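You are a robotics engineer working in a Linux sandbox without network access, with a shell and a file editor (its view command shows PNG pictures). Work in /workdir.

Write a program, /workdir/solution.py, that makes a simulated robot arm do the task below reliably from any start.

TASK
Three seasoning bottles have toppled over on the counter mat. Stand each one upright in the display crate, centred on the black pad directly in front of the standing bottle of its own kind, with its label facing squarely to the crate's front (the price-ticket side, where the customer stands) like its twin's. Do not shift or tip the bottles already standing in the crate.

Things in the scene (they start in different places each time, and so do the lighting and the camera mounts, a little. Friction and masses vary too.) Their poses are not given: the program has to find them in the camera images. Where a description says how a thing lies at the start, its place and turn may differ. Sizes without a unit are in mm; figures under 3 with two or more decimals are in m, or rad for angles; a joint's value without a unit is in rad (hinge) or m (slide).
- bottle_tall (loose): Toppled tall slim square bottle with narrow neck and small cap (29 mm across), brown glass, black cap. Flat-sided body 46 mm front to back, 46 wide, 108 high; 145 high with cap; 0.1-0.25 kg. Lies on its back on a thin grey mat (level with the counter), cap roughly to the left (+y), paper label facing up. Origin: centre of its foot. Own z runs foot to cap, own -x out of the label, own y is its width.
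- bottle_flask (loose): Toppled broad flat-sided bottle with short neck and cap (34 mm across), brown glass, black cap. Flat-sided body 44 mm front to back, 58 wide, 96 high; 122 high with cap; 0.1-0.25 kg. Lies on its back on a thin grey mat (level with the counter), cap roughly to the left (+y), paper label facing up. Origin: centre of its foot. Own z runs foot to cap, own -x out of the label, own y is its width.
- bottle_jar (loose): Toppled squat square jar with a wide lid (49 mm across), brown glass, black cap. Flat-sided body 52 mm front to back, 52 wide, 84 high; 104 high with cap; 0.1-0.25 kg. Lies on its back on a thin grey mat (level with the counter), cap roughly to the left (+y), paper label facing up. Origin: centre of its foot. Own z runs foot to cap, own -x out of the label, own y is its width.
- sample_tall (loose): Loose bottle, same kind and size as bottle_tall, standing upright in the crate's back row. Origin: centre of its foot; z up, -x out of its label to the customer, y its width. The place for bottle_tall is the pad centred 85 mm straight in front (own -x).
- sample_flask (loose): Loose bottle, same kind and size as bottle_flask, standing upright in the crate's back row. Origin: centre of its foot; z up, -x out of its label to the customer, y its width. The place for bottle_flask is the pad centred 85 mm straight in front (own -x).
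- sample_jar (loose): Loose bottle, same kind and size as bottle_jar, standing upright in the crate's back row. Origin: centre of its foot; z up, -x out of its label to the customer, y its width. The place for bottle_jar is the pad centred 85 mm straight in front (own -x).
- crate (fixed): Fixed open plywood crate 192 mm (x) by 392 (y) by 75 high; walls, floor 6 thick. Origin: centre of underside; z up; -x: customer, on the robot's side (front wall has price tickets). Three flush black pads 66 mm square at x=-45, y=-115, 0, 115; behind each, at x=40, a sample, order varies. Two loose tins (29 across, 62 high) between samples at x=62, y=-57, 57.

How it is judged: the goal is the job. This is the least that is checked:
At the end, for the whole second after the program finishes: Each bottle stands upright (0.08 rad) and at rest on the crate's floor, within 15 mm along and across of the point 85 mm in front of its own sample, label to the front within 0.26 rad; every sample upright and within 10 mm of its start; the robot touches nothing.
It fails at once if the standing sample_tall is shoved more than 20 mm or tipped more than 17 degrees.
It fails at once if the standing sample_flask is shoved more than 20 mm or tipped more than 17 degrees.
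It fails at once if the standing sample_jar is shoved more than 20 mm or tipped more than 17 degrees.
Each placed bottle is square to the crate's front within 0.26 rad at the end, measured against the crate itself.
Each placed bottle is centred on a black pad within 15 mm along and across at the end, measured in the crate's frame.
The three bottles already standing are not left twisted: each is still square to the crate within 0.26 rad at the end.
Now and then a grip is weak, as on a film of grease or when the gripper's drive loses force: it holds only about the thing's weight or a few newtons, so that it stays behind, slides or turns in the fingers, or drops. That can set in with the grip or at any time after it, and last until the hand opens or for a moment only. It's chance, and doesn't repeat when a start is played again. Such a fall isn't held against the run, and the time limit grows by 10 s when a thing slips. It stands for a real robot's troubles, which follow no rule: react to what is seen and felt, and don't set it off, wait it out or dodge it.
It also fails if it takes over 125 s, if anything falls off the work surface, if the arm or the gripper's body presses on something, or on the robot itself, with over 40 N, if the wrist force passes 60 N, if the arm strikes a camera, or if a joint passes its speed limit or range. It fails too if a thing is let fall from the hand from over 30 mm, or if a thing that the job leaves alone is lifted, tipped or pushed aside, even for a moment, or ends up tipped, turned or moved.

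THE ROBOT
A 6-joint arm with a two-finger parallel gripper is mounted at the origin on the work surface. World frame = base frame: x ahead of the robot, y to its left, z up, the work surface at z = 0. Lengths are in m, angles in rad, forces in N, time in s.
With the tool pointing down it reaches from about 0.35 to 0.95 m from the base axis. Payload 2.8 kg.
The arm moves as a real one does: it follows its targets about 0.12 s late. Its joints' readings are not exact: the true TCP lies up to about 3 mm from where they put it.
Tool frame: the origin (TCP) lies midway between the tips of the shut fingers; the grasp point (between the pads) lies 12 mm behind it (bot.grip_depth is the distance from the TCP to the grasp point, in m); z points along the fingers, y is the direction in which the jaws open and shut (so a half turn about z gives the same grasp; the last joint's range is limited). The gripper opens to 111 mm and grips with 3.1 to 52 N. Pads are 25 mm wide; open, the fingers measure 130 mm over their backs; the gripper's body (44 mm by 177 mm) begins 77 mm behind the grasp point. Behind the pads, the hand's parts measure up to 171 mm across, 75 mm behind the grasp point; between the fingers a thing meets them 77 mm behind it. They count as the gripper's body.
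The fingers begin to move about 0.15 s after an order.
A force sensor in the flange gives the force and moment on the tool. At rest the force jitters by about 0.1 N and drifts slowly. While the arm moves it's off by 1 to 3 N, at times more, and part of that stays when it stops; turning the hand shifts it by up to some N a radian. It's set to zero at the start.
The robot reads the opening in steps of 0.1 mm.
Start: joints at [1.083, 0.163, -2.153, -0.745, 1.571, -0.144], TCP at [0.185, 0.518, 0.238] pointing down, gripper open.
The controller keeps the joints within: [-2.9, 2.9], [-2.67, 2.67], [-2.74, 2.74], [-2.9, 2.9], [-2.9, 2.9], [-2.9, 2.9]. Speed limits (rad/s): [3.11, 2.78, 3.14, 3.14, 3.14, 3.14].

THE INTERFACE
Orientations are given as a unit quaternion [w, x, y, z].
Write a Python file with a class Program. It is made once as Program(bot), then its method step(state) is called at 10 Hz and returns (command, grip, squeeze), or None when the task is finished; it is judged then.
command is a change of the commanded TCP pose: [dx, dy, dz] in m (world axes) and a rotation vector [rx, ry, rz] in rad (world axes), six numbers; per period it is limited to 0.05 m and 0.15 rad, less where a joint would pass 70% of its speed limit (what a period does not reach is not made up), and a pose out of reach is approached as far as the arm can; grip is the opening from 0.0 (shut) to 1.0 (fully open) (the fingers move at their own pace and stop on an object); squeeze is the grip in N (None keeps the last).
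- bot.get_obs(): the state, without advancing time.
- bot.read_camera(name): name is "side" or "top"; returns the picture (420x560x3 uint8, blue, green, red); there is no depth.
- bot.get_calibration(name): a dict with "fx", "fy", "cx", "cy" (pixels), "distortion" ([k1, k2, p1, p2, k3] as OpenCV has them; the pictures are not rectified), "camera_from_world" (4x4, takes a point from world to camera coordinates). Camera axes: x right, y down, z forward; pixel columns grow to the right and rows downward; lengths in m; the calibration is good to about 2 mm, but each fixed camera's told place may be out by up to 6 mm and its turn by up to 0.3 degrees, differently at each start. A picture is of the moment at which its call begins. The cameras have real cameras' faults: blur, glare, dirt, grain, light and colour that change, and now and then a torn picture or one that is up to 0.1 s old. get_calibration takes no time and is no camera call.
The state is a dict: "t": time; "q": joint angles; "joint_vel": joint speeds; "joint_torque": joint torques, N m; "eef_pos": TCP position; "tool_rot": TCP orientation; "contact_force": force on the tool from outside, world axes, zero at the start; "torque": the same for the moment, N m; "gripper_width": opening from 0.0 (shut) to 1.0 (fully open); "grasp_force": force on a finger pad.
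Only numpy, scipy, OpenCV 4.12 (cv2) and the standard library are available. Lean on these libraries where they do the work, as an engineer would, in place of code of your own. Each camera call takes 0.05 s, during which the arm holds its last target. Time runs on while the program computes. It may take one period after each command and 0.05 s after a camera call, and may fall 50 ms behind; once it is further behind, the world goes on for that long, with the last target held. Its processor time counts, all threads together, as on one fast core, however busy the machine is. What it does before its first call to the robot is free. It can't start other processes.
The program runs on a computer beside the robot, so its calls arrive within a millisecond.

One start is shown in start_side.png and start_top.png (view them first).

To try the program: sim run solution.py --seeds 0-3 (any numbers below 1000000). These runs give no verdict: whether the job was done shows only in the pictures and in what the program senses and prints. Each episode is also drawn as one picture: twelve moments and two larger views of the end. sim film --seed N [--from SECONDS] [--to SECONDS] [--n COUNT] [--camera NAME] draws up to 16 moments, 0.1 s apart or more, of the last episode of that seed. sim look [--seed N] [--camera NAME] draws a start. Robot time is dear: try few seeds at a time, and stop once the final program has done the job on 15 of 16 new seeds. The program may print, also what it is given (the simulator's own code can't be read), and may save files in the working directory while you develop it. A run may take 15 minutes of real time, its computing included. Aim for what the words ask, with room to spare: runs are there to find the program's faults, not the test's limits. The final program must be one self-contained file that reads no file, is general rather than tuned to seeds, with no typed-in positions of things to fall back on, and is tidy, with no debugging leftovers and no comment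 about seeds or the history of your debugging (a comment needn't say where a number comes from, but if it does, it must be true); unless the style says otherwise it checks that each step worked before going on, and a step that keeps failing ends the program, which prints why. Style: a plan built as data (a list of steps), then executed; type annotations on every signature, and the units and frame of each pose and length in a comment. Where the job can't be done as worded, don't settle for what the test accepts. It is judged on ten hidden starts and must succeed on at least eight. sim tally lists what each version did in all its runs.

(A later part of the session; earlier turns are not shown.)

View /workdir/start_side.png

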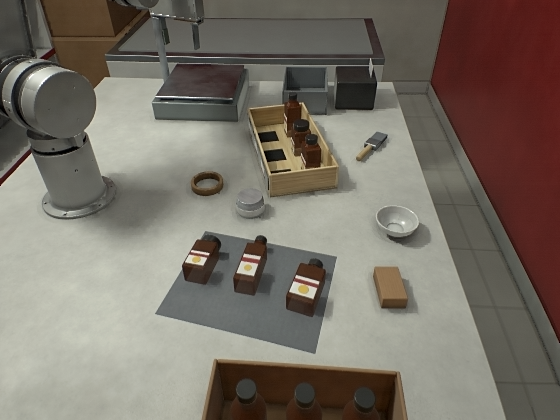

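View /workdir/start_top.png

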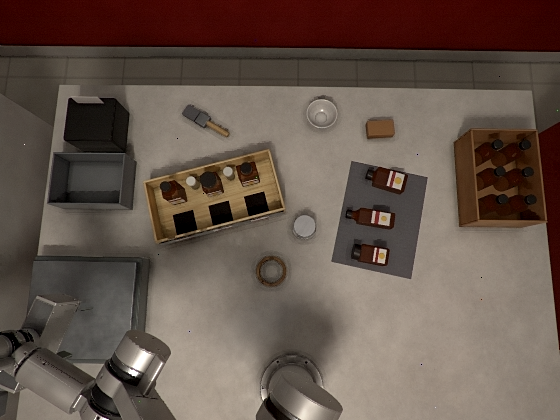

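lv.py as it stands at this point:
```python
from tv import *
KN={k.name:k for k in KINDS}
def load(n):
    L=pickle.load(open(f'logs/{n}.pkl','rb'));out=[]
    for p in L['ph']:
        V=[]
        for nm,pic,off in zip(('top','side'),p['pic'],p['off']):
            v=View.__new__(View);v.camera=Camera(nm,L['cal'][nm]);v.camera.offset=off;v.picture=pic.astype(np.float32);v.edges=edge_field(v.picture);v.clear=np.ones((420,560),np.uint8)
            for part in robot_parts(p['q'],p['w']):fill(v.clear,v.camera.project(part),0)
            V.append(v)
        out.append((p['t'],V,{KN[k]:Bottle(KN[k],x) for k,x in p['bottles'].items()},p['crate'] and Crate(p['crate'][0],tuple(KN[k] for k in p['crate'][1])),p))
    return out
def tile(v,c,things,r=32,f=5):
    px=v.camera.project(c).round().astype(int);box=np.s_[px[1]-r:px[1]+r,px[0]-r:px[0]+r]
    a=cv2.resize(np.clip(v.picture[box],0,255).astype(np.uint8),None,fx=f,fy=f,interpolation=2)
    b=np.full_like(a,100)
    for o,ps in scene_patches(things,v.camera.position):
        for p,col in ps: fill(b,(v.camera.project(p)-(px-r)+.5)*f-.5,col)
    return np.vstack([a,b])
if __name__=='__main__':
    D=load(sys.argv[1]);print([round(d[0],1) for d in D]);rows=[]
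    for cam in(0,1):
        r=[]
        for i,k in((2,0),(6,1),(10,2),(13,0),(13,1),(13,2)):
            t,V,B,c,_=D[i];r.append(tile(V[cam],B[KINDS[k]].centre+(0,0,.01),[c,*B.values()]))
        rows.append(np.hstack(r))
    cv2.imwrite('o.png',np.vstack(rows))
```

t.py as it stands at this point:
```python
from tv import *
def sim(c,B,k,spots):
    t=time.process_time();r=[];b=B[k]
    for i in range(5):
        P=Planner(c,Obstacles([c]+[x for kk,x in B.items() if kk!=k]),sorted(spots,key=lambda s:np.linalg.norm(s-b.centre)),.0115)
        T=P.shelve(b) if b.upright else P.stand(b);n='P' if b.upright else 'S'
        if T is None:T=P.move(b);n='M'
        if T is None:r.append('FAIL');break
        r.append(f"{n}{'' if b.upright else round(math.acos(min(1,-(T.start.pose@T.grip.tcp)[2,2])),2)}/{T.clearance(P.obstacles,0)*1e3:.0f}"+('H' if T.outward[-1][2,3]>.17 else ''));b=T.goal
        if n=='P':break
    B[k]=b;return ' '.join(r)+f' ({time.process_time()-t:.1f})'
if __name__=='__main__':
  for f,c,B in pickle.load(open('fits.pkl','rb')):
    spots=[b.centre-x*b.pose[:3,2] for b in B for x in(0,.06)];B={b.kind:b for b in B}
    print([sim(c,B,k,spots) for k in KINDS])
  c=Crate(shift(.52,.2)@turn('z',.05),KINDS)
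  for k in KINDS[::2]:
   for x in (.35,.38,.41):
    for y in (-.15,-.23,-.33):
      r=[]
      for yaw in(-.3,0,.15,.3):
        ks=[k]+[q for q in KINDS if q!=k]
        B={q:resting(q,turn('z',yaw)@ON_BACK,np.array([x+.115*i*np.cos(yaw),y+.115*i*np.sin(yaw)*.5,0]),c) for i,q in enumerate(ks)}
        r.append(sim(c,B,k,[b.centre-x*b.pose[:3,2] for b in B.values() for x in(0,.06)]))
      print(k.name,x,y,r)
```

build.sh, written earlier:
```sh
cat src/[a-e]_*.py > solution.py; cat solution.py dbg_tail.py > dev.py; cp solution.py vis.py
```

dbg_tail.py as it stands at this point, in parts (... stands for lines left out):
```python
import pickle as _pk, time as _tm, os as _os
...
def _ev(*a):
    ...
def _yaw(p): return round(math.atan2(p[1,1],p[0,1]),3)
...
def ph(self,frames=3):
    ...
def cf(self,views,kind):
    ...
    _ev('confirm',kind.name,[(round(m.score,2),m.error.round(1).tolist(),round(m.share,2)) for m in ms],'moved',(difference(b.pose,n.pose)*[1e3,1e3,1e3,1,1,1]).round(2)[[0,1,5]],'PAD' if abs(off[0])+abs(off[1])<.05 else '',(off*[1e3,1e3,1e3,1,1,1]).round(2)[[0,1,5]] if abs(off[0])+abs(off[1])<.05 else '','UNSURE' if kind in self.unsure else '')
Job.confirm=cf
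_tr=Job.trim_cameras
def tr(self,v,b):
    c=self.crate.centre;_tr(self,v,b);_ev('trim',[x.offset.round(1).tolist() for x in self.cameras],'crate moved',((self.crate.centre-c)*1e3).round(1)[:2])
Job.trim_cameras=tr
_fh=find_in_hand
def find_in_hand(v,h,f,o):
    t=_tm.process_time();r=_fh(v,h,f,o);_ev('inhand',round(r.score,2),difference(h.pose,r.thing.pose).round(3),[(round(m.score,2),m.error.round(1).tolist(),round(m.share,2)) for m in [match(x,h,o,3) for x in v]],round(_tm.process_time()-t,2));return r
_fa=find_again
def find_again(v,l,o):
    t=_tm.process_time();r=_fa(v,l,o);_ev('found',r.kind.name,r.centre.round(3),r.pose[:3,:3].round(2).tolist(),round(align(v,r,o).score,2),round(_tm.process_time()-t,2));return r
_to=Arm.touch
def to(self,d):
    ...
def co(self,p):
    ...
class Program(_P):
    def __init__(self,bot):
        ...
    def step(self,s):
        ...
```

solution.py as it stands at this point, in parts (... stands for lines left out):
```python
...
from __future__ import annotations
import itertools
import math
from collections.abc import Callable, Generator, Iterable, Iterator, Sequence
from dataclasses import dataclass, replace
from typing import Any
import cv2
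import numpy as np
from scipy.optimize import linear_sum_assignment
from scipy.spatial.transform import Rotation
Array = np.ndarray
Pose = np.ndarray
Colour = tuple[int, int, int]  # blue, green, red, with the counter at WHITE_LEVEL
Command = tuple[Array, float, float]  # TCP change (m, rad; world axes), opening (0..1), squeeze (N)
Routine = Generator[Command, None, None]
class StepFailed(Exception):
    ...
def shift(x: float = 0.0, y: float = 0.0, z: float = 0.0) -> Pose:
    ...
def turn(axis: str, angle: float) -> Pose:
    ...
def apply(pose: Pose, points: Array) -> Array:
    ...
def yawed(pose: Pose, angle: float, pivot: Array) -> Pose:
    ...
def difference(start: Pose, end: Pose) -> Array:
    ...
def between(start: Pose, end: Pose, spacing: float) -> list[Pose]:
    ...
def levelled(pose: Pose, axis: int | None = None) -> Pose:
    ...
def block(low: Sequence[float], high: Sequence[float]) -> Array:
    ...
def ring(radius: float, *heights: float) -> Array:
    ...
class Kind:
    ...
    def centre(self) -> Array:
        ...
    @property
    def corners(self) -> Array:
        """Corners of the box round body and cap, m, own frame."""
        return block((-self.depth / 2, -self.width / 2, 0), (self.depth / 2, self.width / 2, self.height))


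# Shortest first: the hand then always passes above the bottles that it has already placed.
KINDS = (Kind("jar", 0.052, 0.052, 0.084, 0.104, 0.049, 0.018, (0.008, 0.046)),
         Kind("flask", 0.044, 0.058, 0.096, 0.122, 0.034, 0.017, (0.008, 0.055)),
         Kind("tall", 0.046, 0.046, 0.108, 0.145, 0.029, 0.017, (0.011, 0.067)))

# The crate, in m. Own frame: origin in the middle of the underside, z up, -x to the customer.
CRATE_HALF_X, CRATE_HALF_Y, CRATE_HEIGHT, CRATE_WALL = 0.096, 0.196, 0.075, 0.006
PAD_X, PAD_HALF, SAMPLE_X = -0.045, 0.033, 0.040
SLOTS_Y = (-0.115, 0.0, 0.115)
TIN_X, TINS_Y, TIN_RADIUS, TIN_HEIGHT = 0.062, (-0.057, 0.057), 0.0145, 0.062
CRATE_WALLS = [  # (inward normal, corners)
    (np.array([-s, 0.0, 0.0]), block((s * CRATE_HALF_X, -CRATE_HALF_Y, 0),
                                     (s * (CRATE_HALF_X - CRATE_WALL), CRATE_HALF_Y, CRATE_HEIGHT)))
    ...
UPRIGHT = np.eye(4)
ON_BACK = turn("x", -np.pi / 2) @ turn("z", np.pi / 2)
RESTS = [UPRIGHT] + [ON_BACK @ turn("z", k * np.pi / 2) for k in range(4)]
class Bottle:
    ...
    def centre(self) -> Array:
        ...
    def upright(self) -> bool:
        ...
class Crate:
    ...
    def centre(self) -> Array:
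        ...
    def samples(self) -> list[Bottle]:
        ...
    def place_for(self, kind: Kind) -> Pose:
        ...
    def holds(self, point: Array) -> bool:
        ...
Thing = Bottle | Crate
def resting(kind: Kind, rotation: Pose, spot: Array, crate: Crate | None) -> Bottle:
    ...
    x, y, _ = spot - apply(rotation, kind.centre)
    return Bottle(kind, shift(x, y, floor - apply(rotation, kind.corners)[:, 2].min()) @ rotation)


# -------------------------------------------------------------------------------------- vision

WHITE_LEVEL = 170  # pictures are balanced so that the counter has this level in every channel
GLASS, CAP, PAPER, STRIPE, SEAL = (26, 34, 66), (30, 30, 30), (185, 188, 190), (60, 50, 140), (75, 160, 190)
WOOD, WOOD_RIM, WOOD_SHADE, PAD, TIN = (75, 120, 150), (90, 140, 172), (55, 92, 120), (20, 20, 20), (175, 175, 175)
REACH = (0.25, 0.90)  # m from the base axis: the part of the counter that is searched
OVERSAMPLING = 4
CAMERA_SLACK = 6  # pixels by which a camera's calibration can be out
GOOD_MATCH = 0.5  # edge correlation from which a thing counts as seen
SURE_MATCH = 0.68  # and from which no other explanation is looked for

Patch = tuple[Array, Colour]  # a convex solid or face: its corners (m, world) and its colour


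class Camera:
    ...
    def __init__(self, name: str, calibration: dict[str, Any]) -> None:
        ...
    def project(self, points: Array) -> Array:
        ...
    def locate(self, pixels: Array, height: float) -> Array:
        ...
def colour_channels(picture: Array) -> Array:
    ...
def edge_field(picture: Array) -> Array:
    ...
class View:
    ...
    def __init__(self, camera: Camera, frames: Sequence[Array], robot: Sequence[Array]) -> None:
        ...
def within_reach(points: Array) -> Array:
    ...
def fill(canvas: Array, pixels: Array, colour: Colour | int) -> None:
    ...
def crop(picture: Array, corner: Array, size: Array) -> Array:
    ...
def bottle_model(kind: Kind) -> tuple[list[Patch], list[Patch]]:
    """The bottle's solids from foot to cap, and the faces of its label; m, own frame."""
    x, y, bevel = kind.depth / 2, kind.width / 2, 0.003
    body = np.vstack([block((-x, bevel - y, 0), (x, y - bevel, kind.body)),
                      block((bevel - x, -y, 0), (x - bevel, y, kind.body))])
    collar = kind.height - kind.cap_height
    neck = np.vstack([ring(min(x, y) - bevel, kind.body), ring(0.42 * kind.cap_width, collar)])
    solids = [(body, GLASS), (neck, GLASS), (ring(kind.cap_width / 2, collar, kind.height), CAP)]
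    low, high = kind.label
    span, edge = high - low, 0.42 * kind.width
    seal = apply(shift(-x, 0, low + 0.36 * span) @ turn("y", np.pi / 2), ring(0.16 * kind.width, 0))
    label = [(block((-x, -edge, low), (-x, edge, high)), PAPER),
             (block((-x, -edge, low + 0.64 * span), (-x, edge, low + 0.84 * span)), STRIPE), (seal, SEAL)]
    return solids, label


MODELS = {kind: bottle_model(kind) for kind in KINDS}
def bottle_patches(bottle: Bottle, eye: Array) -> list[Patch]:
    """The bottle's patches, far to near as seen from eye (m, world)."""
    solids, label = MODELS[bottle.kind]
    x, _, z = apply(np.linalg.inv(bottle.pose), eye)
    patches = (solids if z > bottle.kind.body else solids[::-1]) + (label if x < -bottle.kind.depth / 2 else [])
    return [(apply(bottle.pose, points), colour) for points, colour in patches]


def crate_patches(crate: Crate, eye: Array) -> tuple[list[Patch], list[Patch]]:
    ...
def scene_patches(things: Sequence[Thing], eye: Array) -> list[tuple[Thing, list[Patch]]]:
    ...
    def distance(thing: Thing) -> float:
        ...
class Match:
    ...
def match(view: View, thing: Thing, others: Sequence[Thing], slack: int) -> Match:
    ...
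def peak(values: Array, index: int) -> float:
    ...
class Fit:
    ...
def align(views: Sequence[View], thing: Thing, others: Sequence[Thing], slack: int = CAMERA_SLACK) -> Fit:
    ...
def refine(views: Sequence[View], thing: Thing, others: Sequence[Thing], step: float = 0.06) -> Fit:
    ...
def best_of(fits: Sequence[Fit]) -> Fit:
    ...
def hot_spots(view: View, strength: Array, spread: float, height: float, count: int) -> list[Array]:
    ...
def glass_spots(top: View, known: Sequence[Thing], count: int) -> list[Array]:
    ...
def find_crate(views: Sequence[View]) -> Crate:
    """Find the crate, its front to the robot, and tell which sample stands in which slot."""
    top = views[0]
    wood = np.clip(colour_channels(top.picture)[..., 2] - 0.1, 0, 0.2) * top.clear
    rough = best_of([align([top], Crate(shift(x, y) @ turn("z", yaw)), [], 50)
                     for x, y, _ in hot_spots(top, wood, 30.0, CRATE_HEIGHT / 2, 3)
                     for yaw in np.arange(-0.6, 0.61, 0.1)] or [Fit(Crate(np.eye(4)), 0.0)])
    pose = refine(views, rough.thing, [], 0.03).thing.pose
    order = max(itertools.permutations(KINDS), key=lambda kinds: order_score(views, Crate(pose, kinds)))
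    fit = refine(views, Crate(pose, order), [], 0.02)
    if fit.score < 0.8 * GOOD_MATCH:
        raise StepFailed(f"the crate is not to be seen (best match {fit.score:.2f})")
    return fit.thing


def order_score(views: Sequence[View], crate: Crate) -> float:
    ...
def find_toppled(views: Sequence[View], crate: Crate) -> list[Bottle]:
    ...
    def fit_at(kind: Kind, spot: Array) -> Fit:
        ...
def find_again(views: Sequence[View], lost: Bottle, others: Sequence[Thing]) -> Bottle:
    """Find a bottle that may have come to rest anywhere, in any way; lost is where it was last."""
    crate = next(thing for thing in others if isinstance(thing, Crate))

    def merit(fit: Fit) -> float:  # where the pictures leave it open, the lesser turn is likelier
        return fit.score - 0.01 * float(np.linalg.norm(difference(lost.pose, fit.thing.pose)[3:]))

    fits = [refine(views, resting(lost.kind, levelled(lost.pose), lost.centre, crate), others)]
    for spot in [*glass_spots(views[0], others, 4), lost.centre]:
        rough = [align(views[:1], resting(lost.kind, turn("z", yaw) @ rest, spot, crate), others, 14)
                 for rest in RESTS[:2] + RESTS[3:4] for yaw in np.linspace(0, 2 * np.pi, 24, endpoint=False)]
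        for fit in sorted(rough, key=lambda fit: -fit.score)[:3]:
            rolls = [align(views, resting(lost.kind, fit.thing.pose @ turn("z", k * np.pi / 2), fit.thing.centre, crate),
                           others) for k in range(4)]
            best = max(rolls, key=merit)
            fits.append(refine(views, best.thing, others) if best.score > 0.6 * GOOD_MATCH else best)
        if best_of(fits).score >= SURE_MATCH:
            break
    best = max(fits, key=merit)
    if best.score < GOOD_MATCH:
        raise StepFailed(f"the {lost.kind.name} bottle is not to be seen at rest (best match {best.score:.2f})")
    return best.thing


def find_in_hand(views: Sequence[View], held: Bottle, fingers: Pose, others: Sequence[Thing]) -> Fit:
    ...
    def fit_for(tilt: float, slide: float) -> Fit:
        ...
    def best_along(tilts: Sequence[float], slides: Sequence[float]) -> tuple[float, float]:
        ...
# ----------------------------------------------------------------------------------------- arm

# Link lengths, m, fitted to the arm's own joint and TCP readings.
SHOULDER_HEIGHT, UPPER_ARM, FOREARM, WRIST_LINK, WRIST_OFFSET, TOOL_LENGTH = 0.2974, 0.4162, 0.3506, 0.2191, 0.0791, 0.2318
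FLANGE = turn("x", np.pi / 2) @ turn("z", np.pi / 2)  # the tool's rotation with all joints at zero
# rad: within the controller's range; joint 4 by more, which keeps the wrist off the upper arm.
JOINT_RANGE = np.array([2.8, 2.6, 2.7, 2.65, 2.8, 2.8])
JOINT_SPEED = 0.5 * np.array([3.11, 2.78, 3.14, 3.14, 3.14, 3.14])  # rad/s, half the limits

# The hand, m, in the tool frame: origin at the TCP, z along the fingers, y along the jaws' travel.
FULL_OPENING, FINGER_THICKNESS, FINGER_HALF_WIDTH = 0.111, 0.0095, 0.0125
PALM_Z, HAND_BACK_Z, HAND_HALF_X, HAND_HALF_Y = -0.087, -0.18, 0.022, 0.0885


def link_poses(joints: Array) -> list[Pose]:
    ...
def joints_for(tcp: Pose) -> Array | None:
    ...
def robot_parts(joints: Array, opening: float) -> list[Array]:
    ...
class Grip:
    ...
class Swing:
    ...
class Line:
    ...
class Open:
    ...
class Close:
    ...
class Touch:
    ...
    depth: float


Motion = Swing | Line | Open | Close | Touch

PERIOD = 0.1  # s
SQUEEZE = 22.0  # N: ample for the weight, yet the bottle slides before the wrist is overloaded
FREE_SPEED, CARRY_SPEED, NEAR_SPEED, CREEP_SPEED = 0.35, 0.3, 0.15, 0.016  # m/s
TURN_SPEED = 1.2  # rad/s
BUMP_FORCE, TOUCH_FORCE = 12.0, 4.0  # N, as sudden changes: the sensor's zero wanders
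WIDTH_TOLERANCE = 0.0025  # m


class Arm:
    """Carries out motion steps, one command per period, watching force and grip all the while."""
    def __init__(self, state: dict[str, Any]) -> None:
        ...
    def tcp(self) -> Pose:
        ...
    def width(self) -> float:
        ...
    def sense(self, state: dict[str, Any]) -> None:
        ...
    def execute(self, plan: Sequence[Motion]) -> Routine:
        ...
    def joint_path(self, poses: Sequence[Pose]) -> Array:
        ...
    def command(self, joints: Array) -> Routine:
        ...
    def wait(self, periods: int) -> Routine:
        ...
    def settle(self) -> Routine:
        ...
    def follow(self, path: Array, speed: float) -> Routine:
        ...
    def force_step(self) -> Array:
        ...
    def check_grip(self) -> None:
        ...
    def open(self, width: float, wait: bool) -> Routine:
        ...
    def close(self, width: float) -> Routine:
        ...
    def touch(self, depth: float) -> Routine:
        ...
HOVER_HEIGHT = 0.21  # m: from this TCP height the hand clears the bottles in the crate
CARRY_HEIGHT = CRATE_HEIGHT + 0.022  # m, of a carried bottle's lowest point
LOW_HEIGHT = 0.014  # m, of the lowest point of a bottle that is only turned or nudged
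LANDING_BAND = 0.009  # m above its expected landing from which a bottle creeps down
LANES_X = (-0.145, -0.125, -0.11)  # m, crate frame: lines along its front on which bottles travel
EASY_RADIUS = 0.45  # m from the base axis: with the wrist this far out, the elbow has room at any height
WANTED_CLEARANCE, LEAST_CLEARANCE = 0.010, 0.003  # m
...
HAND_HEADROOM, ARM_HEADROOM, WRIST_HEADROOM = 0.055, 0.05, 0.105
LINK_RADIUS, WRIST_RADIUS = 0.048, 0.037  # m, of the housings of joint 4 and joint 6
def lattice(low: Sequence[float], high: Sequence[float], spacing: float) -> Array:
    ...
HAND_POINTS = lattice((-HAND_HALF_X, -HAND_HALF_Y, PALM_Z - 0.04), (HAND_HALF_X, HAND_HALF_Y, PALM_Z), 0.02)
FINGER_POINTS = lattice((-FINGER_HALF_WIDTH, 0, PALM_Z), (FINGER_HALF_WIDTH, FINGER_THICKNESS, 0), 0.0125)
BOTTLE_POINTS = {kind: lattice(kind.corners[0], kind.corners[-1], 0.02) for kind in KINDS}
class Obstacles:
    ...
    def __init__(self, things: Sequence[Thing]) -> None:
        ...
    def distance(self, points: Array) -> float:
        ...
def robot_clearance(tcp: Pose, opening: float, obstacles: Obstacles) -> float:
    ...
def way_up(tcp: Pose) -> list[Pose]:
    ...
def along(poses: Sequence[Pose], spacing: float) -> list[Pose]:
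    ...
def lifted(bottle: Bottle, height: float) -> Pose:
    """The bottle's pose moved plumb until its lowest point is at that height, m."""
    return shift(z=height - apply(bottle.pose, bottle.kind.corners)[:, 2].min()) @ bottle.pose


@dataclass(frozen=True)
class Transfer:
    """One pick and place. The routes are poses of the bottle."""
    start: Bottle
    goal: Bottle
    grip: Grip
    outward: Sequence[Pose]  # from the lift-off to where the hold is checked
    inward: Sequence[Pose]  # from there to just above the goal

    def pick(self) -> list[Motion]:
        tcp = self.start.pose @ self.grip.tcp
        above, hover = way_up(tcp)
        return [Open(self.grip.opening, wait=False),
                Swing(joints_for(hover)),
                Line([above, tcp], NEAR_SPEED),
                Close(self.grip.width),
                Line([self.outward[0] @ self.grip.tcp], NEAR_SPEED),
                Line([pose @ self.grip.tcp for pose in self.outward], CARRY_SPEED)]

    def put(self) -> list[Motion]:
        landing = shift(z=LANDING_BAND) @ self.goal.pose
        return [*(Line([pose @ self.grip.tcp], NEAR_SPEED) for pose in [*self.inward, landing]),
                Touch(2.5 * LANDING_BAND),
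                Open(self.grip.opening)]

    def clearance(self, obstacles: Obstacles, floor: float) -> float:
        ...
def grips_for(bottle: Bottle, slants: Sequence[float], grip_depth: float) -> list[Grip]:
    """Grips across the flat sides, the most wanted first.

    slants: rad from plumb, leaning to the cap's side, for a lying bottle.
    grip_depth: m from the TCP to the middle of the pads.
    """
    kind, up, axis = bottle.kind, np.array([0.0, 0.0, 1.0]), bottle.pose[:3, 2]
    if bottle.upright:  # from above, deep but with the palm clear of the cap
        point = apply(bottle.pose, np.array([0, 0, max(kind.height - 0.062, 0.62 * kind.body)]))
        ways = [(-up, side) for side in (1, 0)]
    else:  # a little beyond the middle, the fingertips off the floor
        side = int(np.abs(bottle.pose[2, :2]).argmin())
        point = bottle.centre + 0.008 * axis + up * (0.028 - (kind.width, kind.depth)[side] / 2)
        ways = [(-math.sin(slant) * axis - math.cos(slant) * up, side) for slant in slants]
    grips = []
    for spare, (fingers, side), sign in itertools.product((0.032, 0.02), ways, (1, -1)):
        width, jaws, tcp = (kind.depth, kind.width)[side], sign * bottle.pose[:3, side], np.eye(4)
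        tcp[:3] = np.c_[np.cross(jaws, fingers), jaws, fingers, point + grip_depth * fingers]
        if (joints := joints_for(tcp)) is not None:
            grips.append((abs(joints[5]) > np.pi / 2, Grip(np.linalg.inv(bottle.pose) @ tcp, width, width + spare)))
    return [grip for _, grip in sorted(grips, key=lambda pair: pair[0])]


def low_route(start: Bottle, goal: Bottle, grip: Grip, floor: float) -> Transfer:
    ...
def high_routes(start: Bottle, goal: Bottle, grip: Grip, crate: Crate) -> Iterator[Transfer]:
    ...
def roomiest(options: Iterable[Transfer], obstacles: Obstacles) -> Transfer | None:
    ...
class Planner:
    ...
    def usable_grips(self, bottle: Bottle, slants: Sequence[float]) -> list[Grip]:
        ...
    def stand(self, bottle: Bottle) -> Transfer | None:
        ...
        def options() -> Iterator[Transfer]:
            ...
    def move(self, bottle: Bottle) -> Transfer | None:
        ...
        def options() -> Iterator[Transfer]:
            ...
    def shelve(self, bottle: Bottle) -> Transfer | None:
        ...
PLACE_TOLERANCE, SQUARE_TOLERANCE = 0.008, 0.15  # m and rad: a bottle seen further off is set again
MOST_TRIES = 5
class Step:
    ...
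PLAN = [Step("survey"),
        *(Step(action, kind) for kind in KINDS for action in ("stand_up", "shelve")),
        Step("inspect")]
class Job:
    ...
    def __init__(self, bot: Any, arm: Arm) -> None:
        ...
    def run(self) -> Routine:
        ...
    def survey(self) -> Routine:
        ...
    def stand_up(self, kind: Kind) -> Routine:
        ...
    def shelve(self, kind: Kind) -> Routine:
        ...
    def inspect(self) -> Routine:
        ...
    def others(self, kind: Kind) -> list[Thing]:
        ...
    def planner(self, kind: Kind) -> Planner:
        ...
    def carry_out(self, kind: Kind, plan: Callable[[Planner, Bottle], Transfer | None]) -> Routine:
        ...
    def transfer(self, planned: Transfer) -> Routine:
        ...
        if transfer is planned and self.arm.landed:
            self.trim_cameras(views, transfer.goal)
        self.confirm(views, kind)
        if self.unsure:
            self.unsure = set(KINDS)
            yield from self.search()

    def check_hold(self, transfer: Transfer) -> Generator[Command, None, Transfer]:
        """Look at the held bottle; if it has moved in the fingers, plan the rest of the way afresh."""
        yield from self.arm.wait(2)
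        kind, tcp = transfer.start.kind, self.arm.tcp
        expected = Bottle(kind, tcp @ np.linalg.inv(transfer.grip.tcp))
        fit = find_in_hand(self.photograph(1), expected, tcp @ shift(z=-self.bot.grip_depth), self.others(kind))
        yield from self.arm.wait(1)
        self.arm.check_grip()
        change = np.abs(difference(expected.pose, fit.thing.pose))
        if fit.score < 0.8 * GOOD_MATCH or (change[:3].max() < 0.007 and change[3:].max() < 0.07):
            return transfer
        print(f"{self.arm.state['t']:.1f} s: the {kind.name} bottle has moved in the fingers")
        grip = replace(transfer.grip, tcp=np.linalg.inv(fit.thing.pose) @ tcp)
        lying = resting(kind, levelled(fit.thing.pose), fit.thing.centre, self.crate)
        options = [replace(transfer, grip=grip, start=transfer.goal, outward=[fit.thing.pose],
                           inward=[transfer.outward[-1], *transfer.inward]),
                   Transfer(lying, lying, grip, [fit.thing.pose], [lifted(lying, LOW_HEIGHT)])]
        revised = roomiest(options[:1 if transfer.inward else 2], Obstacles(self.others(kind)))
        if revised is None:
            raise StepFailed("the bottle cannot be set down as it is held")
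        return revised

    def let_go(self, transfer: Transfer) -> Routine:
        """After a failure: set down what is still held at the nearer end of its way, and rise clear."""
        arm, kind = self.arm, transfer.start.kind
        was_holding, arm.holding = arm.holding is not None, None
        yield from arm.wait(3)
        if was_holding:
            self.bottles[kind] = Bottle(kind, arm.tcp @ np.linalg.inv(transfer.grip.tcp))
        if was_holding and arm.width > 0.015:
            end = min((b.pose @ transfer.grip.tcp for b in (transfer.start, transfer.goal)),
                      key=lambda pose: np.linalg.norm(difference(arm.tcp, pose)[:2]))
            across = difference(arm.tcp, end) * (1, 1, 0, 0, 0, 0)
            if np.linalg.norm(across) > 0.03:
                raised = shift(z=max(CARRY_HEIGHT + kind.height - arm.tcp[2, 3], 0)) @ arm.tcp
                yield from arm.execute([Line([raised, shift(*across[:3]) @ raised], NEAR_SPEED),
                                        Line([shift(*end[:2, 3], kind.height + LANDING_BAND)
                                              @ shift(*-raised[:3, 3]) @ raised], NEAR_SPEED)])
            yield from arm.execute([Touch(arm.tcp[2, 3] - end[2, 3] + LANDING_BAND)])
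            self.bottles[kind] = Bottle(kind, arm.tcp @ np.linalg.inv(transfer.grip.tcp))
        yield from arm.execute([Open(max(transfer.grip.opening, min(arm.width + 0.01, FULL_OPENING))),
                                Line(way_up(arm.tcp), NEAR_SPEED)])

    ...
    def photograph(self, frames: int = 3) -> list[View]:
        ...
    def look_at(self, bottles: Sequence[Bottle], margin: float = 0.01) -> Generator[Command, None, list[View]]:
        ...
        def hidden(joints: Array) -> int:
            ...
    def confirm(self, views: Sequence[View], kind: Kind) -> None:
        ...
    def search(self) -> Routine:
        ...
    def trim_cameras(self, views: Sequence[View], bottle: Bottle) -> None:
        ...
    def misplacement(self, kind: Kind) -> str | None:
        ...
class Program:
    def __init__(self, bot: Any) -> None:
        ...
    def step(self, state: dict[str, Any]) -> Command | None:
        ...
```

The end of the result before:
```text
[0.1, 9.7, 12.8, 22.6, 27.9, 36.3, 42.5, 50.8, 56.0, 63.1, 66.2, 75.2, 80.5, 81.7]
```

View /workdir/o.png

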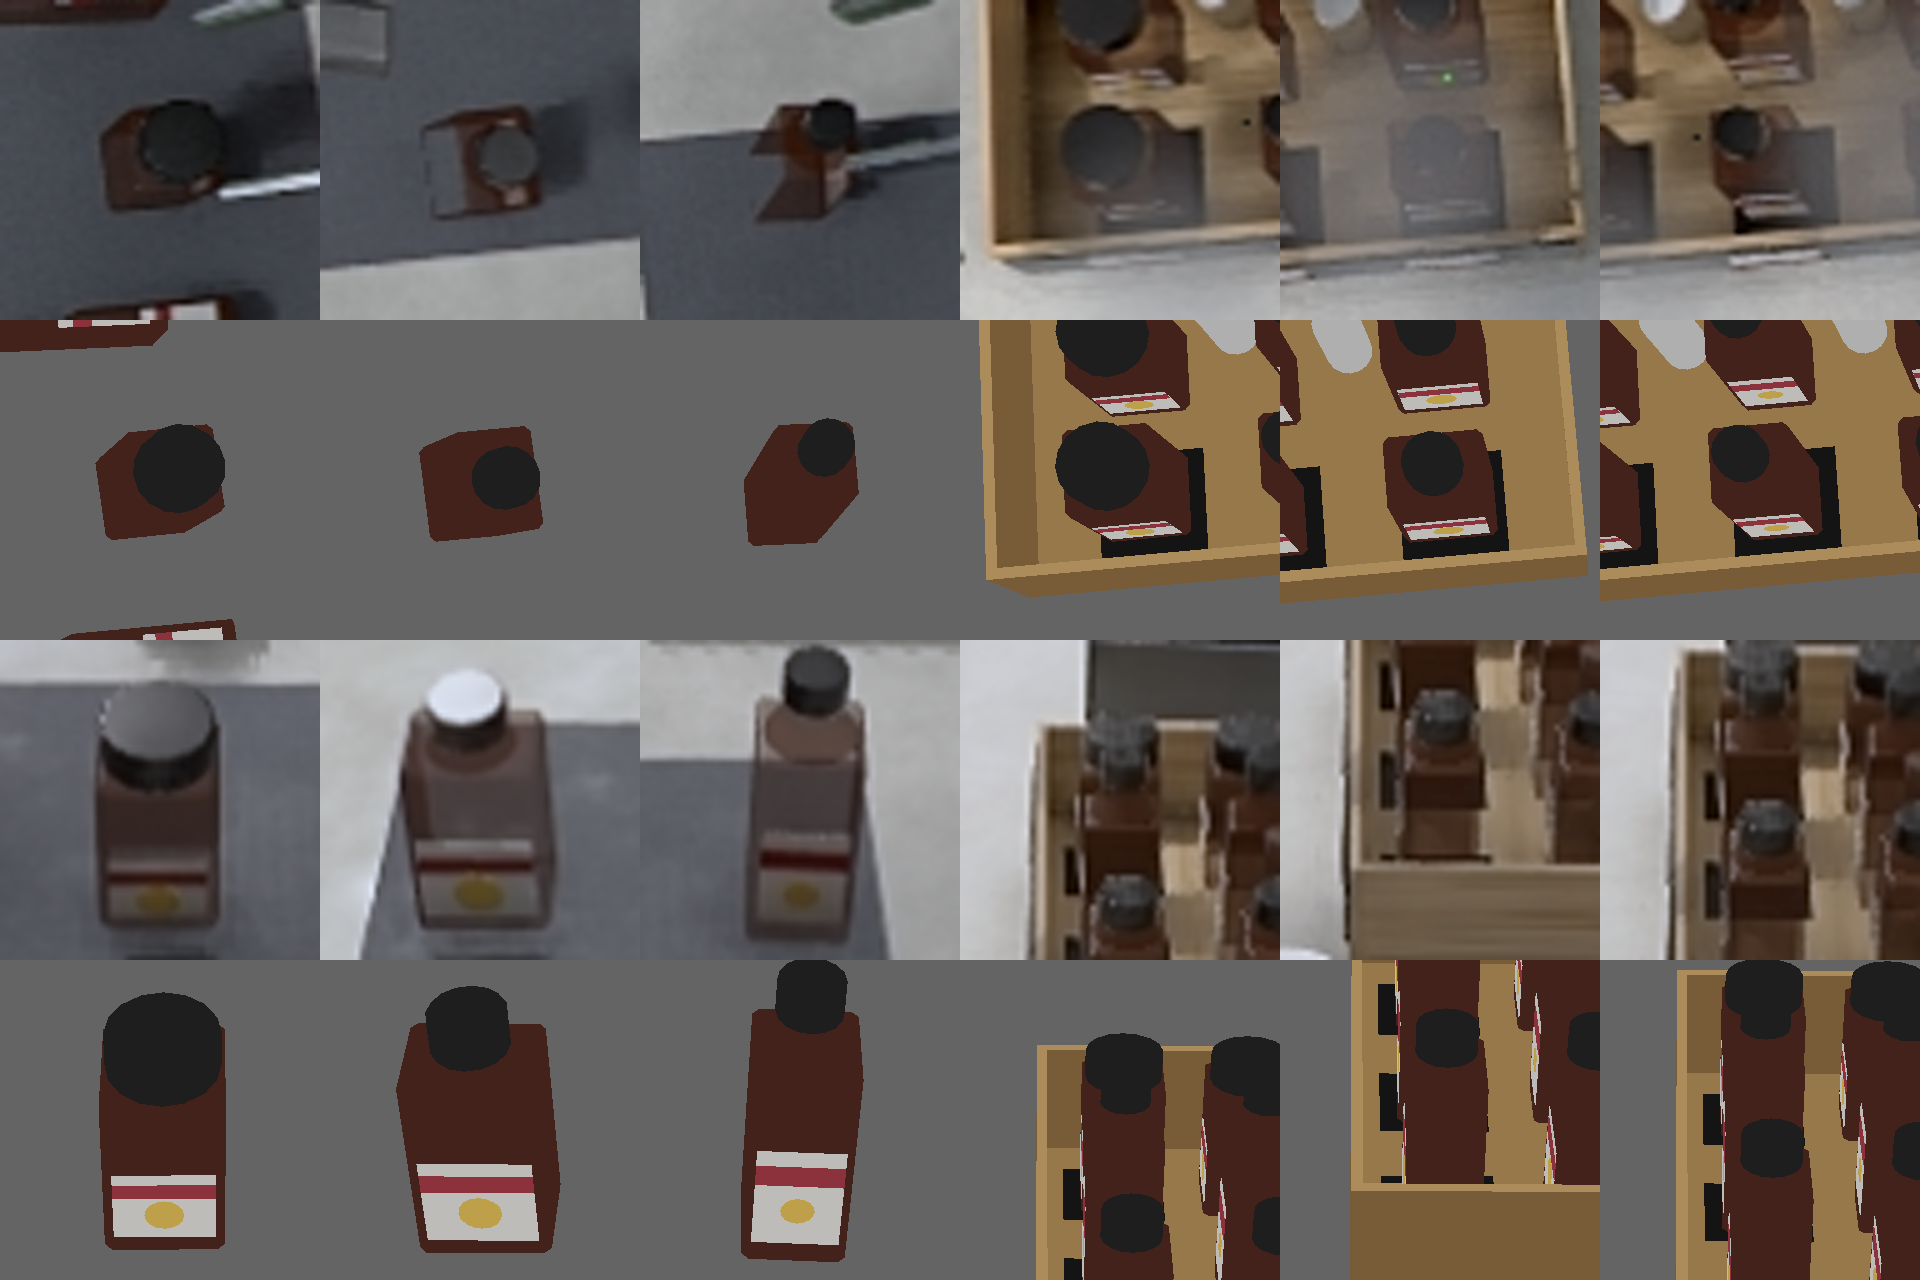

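```bash
cd /workdir; export OMP_NUM_THREADS=1 OPENBLAS_NUM_THREADS=1; cat > opt.py <<'E'
from lv import *
import vis
Sm=[]
def add(v,b,oth,g):
    m=match(v,b,oth,6)
    if m.share>.5 and m.score>.4:
        w=View.__new__(View);w.__dict__.update(v.__dict__);w.camera=Camera.__new__(Camera);w.camera.__dict__.update(v.camera.__dict__);w.camera.offset=v.camera.offset+m.error;Sm.append((w,b,oth,g))
for f,c,B in pickle.load(open('fits.pkl','rb'))[::2]:
    d=pickle.load(open(f,'rb'));V=[View(Camera(n,d['cal'][n]),d['img'][n][:3],[]) for n in('top','side')]
    for v in V:
        for b in B:add(v,b,[],'lying')
        s=c.samples
        for b in s:add(v,b,[Crate(c.pose)]+[x for x in s if x is not b],'sample')
for n in('68003','85652'):
    for t,V,B,c,_ in load(n)[1:]:
        for k,b in B.items():
            if b.upright:
                for v in V:add(v,b,[c]+[x for x in B.values() if x is not b],'placed' if c.holds(b.centre) else 'up')
from collections import Counter;cnt=Counter(s[3] for s in Sm);print(cnt)
P=dict(gb=26,gg=34,gr=66,cap=30,captop=30,paper=188,st=1.,bevel=3.,neck=.42,edge=.42,s0=.64,s1=.84,seal=.36,sr=.16,pad=20,top=1.)
for k in KINDS:P.update({k.name+'c':k.cap_height*1e3,k.name+'l':k.label[0]*1e3,k.name+'h':k.label[1]*1e3})
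ST=dict(gb=4,gg=4,gr=6,cap=6,captop=8,paper=20,st=.15,bevel=1,neck=.05,edge=.015,s0=.02,s1=.02,seal=.02,sr=.02,pad=6,top=.1)
def build(P):
    G=(P['gb'],P['gg'],P['gr']);vis.PAD=(P['pad'],)*3
    for kind in KINDS:
        x,y,bevel=kind.depth/2,kind.width/2,P['bevel']/1e3
        body=np.vstack([block((-x,bevel-y,0),(x,y-bevel,kind.body)),block((bevel-x,-y,0),(x-bevel,y,kind.body))]);collar=kind.height-P[kind.name+'c']/1e3
        neck=np.vstack([ring(min(x,y)-bevel,kind.body),ring(P['neck']*kind.cap_width,collar)])
        so=[(body,G),(neck,tuple(g*P['top'] for g in G)),(ring(kind.cap_width/2,collar,kind.height),(P['cap'],)*3),(ring(kind.cap_width/2,kind.height),(P['captop'],)*3)]
        low,high=P[kind.name+'l']/1e3,P[kind.name+'h']/1e3;span,edge=high-low,P['edge']*kind.width
        seal=apply(shift(-x,0,low+P['seal']*span)@turn('y',np.pi/2),ring(P['sr']*kind.width,0));g=P['paper']/188
        vis.MODELS[kind]=(so,[(block((-x,-edge,low),(-x,edge,high)),(P['paper'],)*3),(block((-x,-edge,low+P['s0']*span),(-x,edge,low+P['s1']*span)),tuple(c*P['st']*g for c in STRIPE)),(seal,tuple(c*g for c in SEAL))])
def ev(P,show=False):
    build(P);r={}
    for v,b,o,g in Sm:r.setdefault(g,[]).append(match(v,b,o,1).score)
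    if show:print({g:(round(np.mean(x),3),round(min(x),2)) for g,x in r.items()})
    return np.mean([np.mean(x) for x in r.values()])
best=ev(P,True)
for it in range(2):
    for k in P:
        for sg in(1,-1):
            ok=False
            while True:
                Q=dict(P);Q[k]+=sg*ST.get(k,1.);e=ev(Q)
                if e>best+3e-4:best,P,ok=e,Q,True
                else:break
            if ok:break
    ev(P,True);print({k:round(v,3) for k,v in P.items()})
E
time python3 opt.py
```

```text
Counter({'placed': 61, 'lying': 60, 'sample': 53, 'up': 12})
{'lying': (np.float64(0.838), 0.71), 'sample': (np.float64(0.602), 0.42), 'up': (np.float64(0.701), 0.54), 'placed': (np.float64(0.589), 0.48)}
{'lying': (np.float64(0.825), 0.69), 'sample': (np.float64(0.673), 0.52), 'up': (np.float64(0.712), 0.55), 'placed': (np.float64(0.617), 0.54)}
{'gb': 18, 'gg': 30, 'gr': 66, 'cap': 18, 'captop': 38, 'paper': 128, 'st': 1.0, 'bevel': 4.0, 'neck': 0.42, 'edge': 0.42, 's0': 0.62, 's1': 0.84, 'seal': 0.36, 'sr': 0.18, 'pad': 20, 'top': 1.0, 'jarc': 16.0, 'jarl': 9.0, 'jarh': 46.0, 'flaskc': 16.0, 'flaskl': 9.0, 'flaskh': 55.0, 'tallc': 17.0, 'talll': 12.0, 'tallh': 67.0}
{'lying': (np.float64(0.831), 0.7), 'sample': (np.float64(0.675), 0.52), 'up': (np.float64(0.71), 0.56), 'placed': (np.float64(0.622), 0.54)}
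{'gb': 18, 'gg': 30, 'gr': 66, 'cap': 24, 'captop': 38, 'paper': 128, 'st': 1.0, 'bevel': 4.0, 'neck': 0.42, 'edge': 0.42, 's0': 0.62, 's1': 0.82, 'seal': 0.36, 'sr': 0.18, 'pad': 20, 'top': 1.0, 'jarc': 16.0, 'jarl': 9.0, 'jarh': 46.0, 'flaskc': 16.0, 'flaskl': 9.0, 'flaskh': 55.0, 'tallc': 17.0, 'talll': 12.0, 'tallh': 68.0}

real	1m47.777s
user	1m47.043s
sys	0m0.668s
```

```bash
cd /workdir; export OMP_NUM_THREADS=1 OPENBLAS_NUM_THREADS=1; cat > ed.py <<'E'
class F:
    def __init__(s,n):s.n='src/'+n+'.py' if '.' not in n else n;s.s=open(s.n).read()
    def rep(s,a,b):
        assert a in s.s,a
        s.s=s.s.replace(a,b);open(s.n,'w').write(s.s)
    def sect(s,a,b,new):
        i=s.s.index(a);j=s.s.index(b,i) if b else len(s.s);s.s=s.s[:i]+new+s.s[j:];open(s.n,'w').write(s.s)
A,B,C,D,E=[F(n) for n in('a_head','b_vision','c_arm','d_plan','e_job')]
E
python3 - <<'EOF'
from ed import *
A.rep("0.018, (0.008, 0.046)","0.016, (0.009, 0.046)");A.rep("0.017, (0.008, 0.055)","0.016, (0.009, 0.055)");A.rep("(0.011, 0.067)","(0.012, 0.068)")
B.rep("GLASS, CAP, PAPER, STRIPE, SEAL = (26, 34, 66), (30, 30, 30), (185, 188, 190),","GLASS, CAP, CAP_TOP = (19, 30, 66), (22, 22, 22), (38, 38, 38)\nPAPER, STRIPE, SEAL = (185, 188, 190),")
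B.rep("kind.width / 2, 0.003","kind.width / 2, 0.004")
B.rep("    solids = [(body, GLASS), (neck, GLASS), (ring(kind.cap_width / 2, collar, kind.height), CAP)]","    solids = [(body, GLASS), (neck, GLASS), (ring(kind.cap_width / 2, collar, kind.height), CAP),\n              (ring(kind.cap_width / 2, kind.height), CAP_TOP)]")
B.rep("0.16 * kind.width","0.18 * kind.width");B.rep("0.64 * span","0.62 * span");B.rep("0.84 * span","0.83 * span")
B.rep("""    patches = (solids if z > bottle.kind.body else solids[::-1]) + (label if x < -bottle.kind.depth / 2 else [])
""","""    light = 0.65 - 0.35 * bottle.pose[2, 0]  # the label is brightest when it faces up
    label = [(points, tuple(round(light * level) for level in colour)) for points, colour in label]
    patches = (solids if z > bottle.kind.body else solids[::-1]) + (label if x < -bottle.kind.depth / 2 else [])
""")
B.sect("def find_in_hand",None,'''def find_in_hand(views: Sequence[View], held: Bottle, fingers: Pose, others: Sequence[Thing],
                 most_slide: float) -> Bottle | None:
    """The held bottle if it has clearly turned about the jaws' axis or slid footwards, else None.

    fingers: the pose of the point between the pads, y along the jaws' axis.
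    most_slide: the longest slide (m) to look for.
    """
    def moved(tilt: float, slide: float) -> Bottle:
        return replace(held, pose=fingers @ turn("y", tilt) @ np.linalg.inv(fingers) @ held.pose @ shift(z=-slide))

    def score(tilt: float, slide: float) -> float:
        return align(views, moved(tilt, slide), others, 3 if most_slide else CAMERA_SLACK).score

    def best_among(tilts: Sequence[float], slides: Sequence[float]) -> tuple[float, float, float]:
        return max((score(tilt, slide), tilt, slide) for tilt in tilts for slide in slides)

    unmoved, slides = score(0.0, 0.0), np.arange(0.0, most_slide + 0.001, 0.012)
    if max(best_among([-0.3, 0.3], [0.0])[0], best_among([0.0], slides)[0], GOOD_MATCH) <= unmoved:
        return None
    _, tilt, slide = best_among(np.arange(-8, 9) * 0.2, slides[::2])
    best, tilt, slide = best_among(tilt + np.arange(-2, 3) * 0.06,
                                   np.unique(np.clip(slide + np.arange(-2, 3) * 0.006, 0, most_slide)))
    return moved(tilt, slide) if best > max(unmoved + 0.08, GOOD_MATCH) else None


''')
B.rep("GOOD_MATCH = 0.5  #","GOOD_MATCH = 0.45  #");B.rep("0.8 * GOOD_MATCH","0.9 * GOOD_MATCH")
B.rep("[*glass_spots(views[0], others, 4), lost.centre]","[lost.centre, *glass_spots(views[0], others, 4)]")
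C.rep("0.35, 0.3, 0.15, 0.016","0.45, 0.3, 0.18, 0.016");C.rep("TURN_SPEED = 1.2","TURN_SPEED = 1.35")
C.rep("JOINT_SPEED = 0.5 * np.array([3.11, 2.78, 3.14, 3.14, 3.14, 3.14])  # rad/s, half the limits","JOINT_SPEED = 0.55 * np.array([3.11, 2.78, 3.14, 3.14, 3.14, 3.14])  # rad/s, a share of the limits")
D.rep("""                Line([self.outward[0] @ self.grip.tcp], NEAR_SPEED),
""","")
D.rep("Touch(2.5 * LANDING_BAND)","Touch(2.5 * LANDING_BAND + self.doubt)")
D.rep("    inward: Sequence[Pose]  # from there to just above the goal\n","    inward: Sequence[Pose]  # from there to above the goal\n    doubt: float = 0.0  # m by which the landing may come later than planned\n")
D.rep("grips.append((abs(joints[5]) > np.pi / 2, Grip(","grips.append((joints[5] > 0.0, Grip(")
D.rep("    return [grip for _, grip in sorted(grips","    # Of a grip's two versions, the one with joint 6 negative can follow the quarter turn to the crate.\n    return [grip for _, grip in sorted(grips")
D.rep("""    for spare, (fingers, side), sign in itertools.product((0.032, 0.02), ways, (1, -1)):
        width, jaws, tcp = (kind.depth, kind.width)[side], sign * bottle.pose[:3, side], np.eye(4)
        tcp[:3] = np.c_[np.cross(jaws, fingers), jaws, fingers, point + grip_depth * fingers]
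        if (joints := joints_for(tcp)) is not None:
            grips.append((joints[5] > 0.0, Grip(np.linalg.inv(bottle.pose) @ tcp, width, width + spare)))
    # Of a grip's two versions, the one with joint 6 negative can follow the quarter turn to the crate.
    return [grip for _, grip in sorted(grips, key=lambda pair: pair[0])]
""","""    for spare, (fingers, side) in itertools.product((0.032, 0.02), ways):
        width, jaws, tcp = (kind.depth, kind.width)[side], bottle.pose[:3, side], np.eye(4)
        tcp[:3] = np.c_[np.cross(jaws, fingers), jaws, fingers, point + grip_depth * fingers]
        # Of the two versions of a grip, the first leaves joint 6 free to follow the turn to the crate.
        grips += [Grip(np.linalg.inv(bottle.pose) @ pose, width, width + spare)
                  for pose in (tcp @ turn("z", np.pi), tcp) if joints_for(pose) is not None]
    return grips
""")
E.sect("    def check_hold","    def let_go",'''    def check_hold(self, transfer: Transfer) -> Generator[Command, None, Transfer]:
        """Look at the held bottle; if it has moved in the fingers, plan the rest of the way afresh."""
        yield from self.arm.wait(2)
        kind, tcp = transfer.start.kind, self.arm.tcp
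        expected = Bottle(kind, tcp @ np.linalg.inv(transfer.grip.tcp))
        hanging = transfer.start.upright and expected.pose[2, 3] > CRATE_HEIGHT
        views = self.photograph(1)[hanging:]  # only the side view can tell how low a bottle hangs
        seen = find_in_hand(views, expected, tcp @ shift(z=-self.bot.grip_depth), self.others(kind), 0.06 * hanging)
        yield from self.arm.wait(1)
        self.arm.check_grip()
        if seen is None:
            return transfer
        print(f"{self.arm.state['t']:.1f} s: the {kind.name} bottle has moved in the fingers")
        grip = replace(transfer.grip, tcp=np.linalg.inv(seen.pose) @ tcp)
        doubt = max((transfer.goal.pose @ (grip.tcp - transfer.grip.tcp))[2, 3], 0.0)
        options = [Transfer(transfer.goal, transfer.goal, grip, [seen.pose], [transfer.outward[-1], *transfer.inward], doubt)]
        if not transfer.start.upright:  # failing that, back down as it lay
            options.append(Transfer(transfer.start, transfer.start, grip, [seen.pose], [transfer.outward[0]]))
        revised = roomiest(options, Obstacles(self.others(kind)))
        if revised is None:
            raise StepFailed("the bottle cannot be set down as it is held")
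        return revised

''')
G=F('dbg_tail.py')
G.sect("def find_in_hand","_fa=","""def find_in_hand(v,h,f,o,ms):
    t=_tm.process_time();r=_fh(v,h,f,o,ms);_ev('inhand',r and (difference(h.pose,r.pose).round(3),round(align(v,r,o,3).score,2)),[(round(m.score,2),m.error.round(1).tolist(),round(m.share,2)) for m in [match(x,h,o,6) for x in v]],round(_tm.process_time()-t,2));return r
""")
EOF
sh build.sh; python3 t.py | head -20 | cut -c1-100 | head -6; rm logs/*; sim run dev.py --seeds 2-5;  tail -n 50 logs/*.txt | cut -c1-190
```

```text
seed 2: ran (18.61 s, 1.71 s of it while the program computed)
  peaks (forces smoothed over 0.04 s; joint_speed as a share of its limit): {'wrist_N': 24.6, 'joint_speed': 0.52}
  printed:
    log logs/38630
    Traceback (most recent call last):
      File "/workdir/dev.py", line 1340, in step
        try: c=super().step(s)
               ~~~~~~~~~~~~^^^
      File "/workdir/dev.py", line 1296, in step
        return next(self.commands, None)
      File "/workdir/dev.py", line 1083, in run
        yield from getattr(self, step.action)(*([step.kind] if step.kind else []))
      File "/workdir/dev.py", line 1112, in shelve
        yield from self.carry_out(kind, Planner.shelve)
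      File "/workdir/dev.py", line 1147, in carry_out
        yield from self.transfer(transfer)
      File "/workdir/dev.py", line 1332, in co
        _ev('transfer',p.start.kind.name,p.start.centre.round(3),p.goal.centre.round(3),'slant',round(math.acos(min(1,-(p.start.pose@p.grip.tcp)[2,2])),2));yield from _co(self,p)
                                                                                                                                                            ^^^^^^^^^^^^^^^^^^^^^^
      File "/workdir/dev.py", line 1154, in transfer
        transfer = yield from self.check_hold(transfer)
                   ^^^^^^^^^^^^^^^^^^^^^^^^^^^^^^^^^^^^
      File "/workdir/dev.py", line 1176, in check_hold
        views = self.photograph(1)[hanging:]  # only the side view can tell how low a bottle hangs
                ~~~~~~~~~~~~~~~~~~^^^^^^^^^^
    TypeError: slice indices must be integers or None or have an __index__ method
    
seed 3: ran (19.01 s, 1.81 s of it while the program computed)
  peaks (forces smoothed over 0.04 s; joint_speed as a share of its limit): {'wrist_N': 29.71, 'joint_speed': 0.52}
  printed:
    log logs/74253
    Traceback (most recent call last):
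      File "/workdir/dev.py", line 1340, in step
        try: c=super().step(s)
               ~~~~~~~~~~~~^^^
      File "/workdir/dev.py", line 1296, in step
        return next(self.commands, None)
      File "/workdir/dev.py", line 1083, in run
        yield from getattr(self, step.action)(*([step.kind] if step.kind else []))
      File "/workdir/dev.py", line 1112, in shelve
        yield from self.carry_out(kind, Planner.shelve)
      File "/workdir/dev.py", line 1147, in carry_out
        yield from self.transfer(transfer)
      File "/workdir/dev.py", line 1332, in co
        _ev('transfer',p.start.kind.name,p.start.centre.round(3),p.goal.centre.round(3),'slant',round(math.acos(min(1,-(p.start.pose@p.grip.tcp)[2,2])),2));yield from _co(self,p)
                                                                                                                                                            ^^^^^^^^^^^^^^^^^^^^^^
      File "/workdir/dev.py", line 1154, in transfer
        transfer = yield from self.check_hold(transfer)
                   ^^^^^^^^^^^^^^^^^^^^^^^^^^^^^^^^^^^^
      File "/workdir/dev.py", line 1176, in check_hold
        views = self.photograph(1)[hanging:]  # only the side view can tell how low a bottle hangs
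                ~~~~~~~~~~~~~~~~~~^^^^^^^^^^
    TypeError: slice indices must be integers or None or have an __index__ method
    
seed 4: ran (21.16 s, 1.76 s of it while the program computed)
  peaks (forces smoothed over 0.04 s; joint_speed as a share of its limit): {'wrist_N': 33.17, 'joint_speed': 0.55}
  printed:
    log logs/63349
    Traceback (most recent call last):
      File "/workdir/dev.py", line 1340, in step
        try: c=super().step(s)
               ~~~~~~~~~~~~^^^
      File "/workdir/dev.py", line 1296, in step
        return next(self.commands, None)
      File "/workdir/dev.py", line 1083, in run
        yield from getattr(self, step.action)(*([step.kind] if step.kind else []))
      File "/workdir/dev.py", line 1112, in shelve
        yield from self.carry_out(kind, Planner.shelve)
      File "/workdir/dev.py", line 1147, in carry_out
        yield from self.transfer(transfer)
      File "/workdir/dev.py", line 1332, in co
        _ev('transfer',p.start.kind.name,p.start.centre.round(3),p.goal.centre.round(3),'slant',round(math.acos(min(1,-(p.start.pose@p.grip.tcp)[2,2])),2));yield from _co(self,p)
                                                                                                                                                            ^^^^^^^^^^^^^^^^^^^^^^
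      File "/workdir/dev.py", line 1154, in transfer
        transfer = yield from self.check_hold(transfer)
                   ^^^^^^^^^^^^^^^^^^^^^^^^^^^^^^^^^^^^
      File "/workdir/dev.py", line 1176, in check_hold
        views = self.photograph(1)[hanging:]  # only the side view can tell how low a bottle hangs
                ~~~~~~~~~~~~~~~~~~^^^^^^^^^^
    TypeError: slice indices must be integers or None or have an __index__ method
    
seed 5: ran (19.77 s, 1.97 s of it while the program computed)
  peaks (forces smoothed over 0.04 s; joint_speed as a share of its limit): {'wrist_N': 31.22, 'joint_speed': 0.54}
  printed:
    log logs/44135
    Traceback (most recent call last):
      File "/workdir/dev.py", line 1340, in step
        try: c=super().step(s)
               ~~~~~~~~~~~~^^^
      File "/workdir/dev.py", line 1296, in step
        return next(self.commands, None)
      File "/workdir/dev.py", line 1083, in run
        yield from getattr(self, step.action)(*([step.kind] if step.kind else []))
      File "/workdir/dev.py", line 1112, in shelve
        yield from self.carry_out(kind, Planner.shelve)
      File "/workdir/dev.py", line 1147, in carry_out
        yield from self.transfer(transfer)
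      File "/workdir/dev.py", line 1332, in co
        _ev('transfer',p.start.kind.name,p.start.centre.round(3),p.goal.centre.round(3),'slant',round(math.acos(min(1,-(p.start.pose@p.grip.tcp)[2,2])),2));yield from _co(self,p)
                                                                                                                                                            ^^^^^^^^^^^^^^^^^^^^^^
      File "/workdir/dev.py", line 1154, in transfer
        transfer = yield from self.check_hold(transfer)
                   ^^^^^^^^^^^^^^^^^^^^^^^^^^^^^^^^^^^^
      File "/workdir/dev.py", line 1176, in check_hold
        views = self.photograph(1)[hanging:]  # only the side view can tell how low a bottle hangs
                ~~~~~~~~~~~~~~~~~~^^^^^^^^^^
    TypeError: slice indices must be integers or None or have an __index__ method
    
seed 2 drawn, picture: /workdir/pics/film_30_2.png
seed 3 drawn, picture: /workdir/pics/film_30_3.png
seed 4 drawn, picture: /workdir/pics/film_30_4.png
seed 5 drawn, picture: /workdir/pics/film_30_5.png
4 run
==> logs/38630.txt <==
0.1 transfer jar [ 0.559 -0.218  0.026] [ 0.559 -0.218  0.042] slant 0.7
8.4 inhand None [(0.65, [1.3, -2.9], 0.71), (0.68, [1.8, -0.4], 0.29)] 0.06
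9.9 touch True 6.2 [-2.6, -2.3, -1.8, -2.2, -1.3, -2.1, 13.1, 22.1]
11.4 trim [[0.7, -2.0], [2.0, 0.0]] crate moved [-6.5  1.1]
11.4 confirm jar [(0.57, [0.4, -0.6], 0.95), (0.71, [0.5, 0.0], 1.0)] moved [ 1.32 -0.11 -0.  ]   
11.4 transfer jar [ 0.56  -0.218  0.042] [0.568 0.113 0.048] slant 0.0

==> logs/44135.txt <==
0.1 transfer jar [ 0.566 -0.21   0.026] [ 0.566 -0.209  0.042] slant 0.7
8.7 inhand None [(0.65, [1.3, -0.1], 0.77), (0.0, [0.0, 0.0], 0.0)] 0.05
10.2 touch True 6.5 [-1.8, -1.4, -1.7, -1.8, -1.8, -2.3, 25.6, 27.9]
11.7 trim [[0.2, 0.6], [-0.9, -0.1]] crate moved [2.3 0.7]
11.7 confirm jar [(0.57, [0.2, 0.1], 0.98), (0.63, [-0.2, -0.0], 1.0)] moved [-0.49 -0.18  0.  ]   
11.7 transfer jar [ 0.565 -0.21   0.042] [0.544 0.374 0.048] slant 0.0

==> logs/63349.txt <==
0.1 transfer jar [ 0.617 -0.301  0.026] [ 0.617 -0.301  0.042] slant 0.7
8.8 inhand None [(0.79, [2.2, 1.3], 0.71), (0.0, [0.0, 0.0], 0.0)] 0.05
10.5 touch True 9.4 [-5.1, -4.7, -4.9, -5.1, -4.7, -5.0, 24.5, 26.8]
13.3 trim [[0.9, 1.8], [-1.5, 1.3]] crate moved [5.5 4. ]
13.3 confirm jar [(0.67, [-0.2, 0.5], 1.0), (0.59, [-0.4, 0.3], 1.0)] moved [-1.6  -0.35  0.04]   
13.3 transfer jar [ 0.615 -0.301  0.042] [0.593 0.204 0.048] slant 0.0

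==> logs/74253.txt <==
0.1 transfer jar [ 0.517 -0.26   0.026] [ 0.517 -0.26   0.042] slant 0.7
8.6 inhand None [(0.75, [3.3, -0.9], 0.76), (0.66, [0.8, 0.0], 0.34)] 0.07
10.4 touch True 11.1 [-1.0, -1.6, -0.4, -1.2, -1.1, -1.5, 27.8, 26.0]
11.9 trim [[1.6, -0.2], [0.7, 1.0]] crate moved [-1.5  4.9]
11.9 confirm jar [(0.62, [0.5, -0.1], 0.94), (0.71, [0.1, 0.2], 1.0)] moved [ 0.47 -0.96  0.01]   
11.9 transfer jar [ 0.518 -0.26   0.042] [0.52  0.102 0.048] slant 0.0
Traceback (most recent call last):
  File "/workdir/t.py", line 15, in <module>
    print([sim(c,B,k,spots) for k in KINDS])
           ~~~^^^^^^^^^^^^^
  File "/workdir/t.py", line 3, in sim
    t=time.process_time();r=[];b=B[k]
                                 ~^^^
KeyError: Kind(name='jar', depth=0.052, width=0.052, body=0.084, height=0.104, cap_width=0.049, cap_height=0.016, label=(0.009, 0.046))
```

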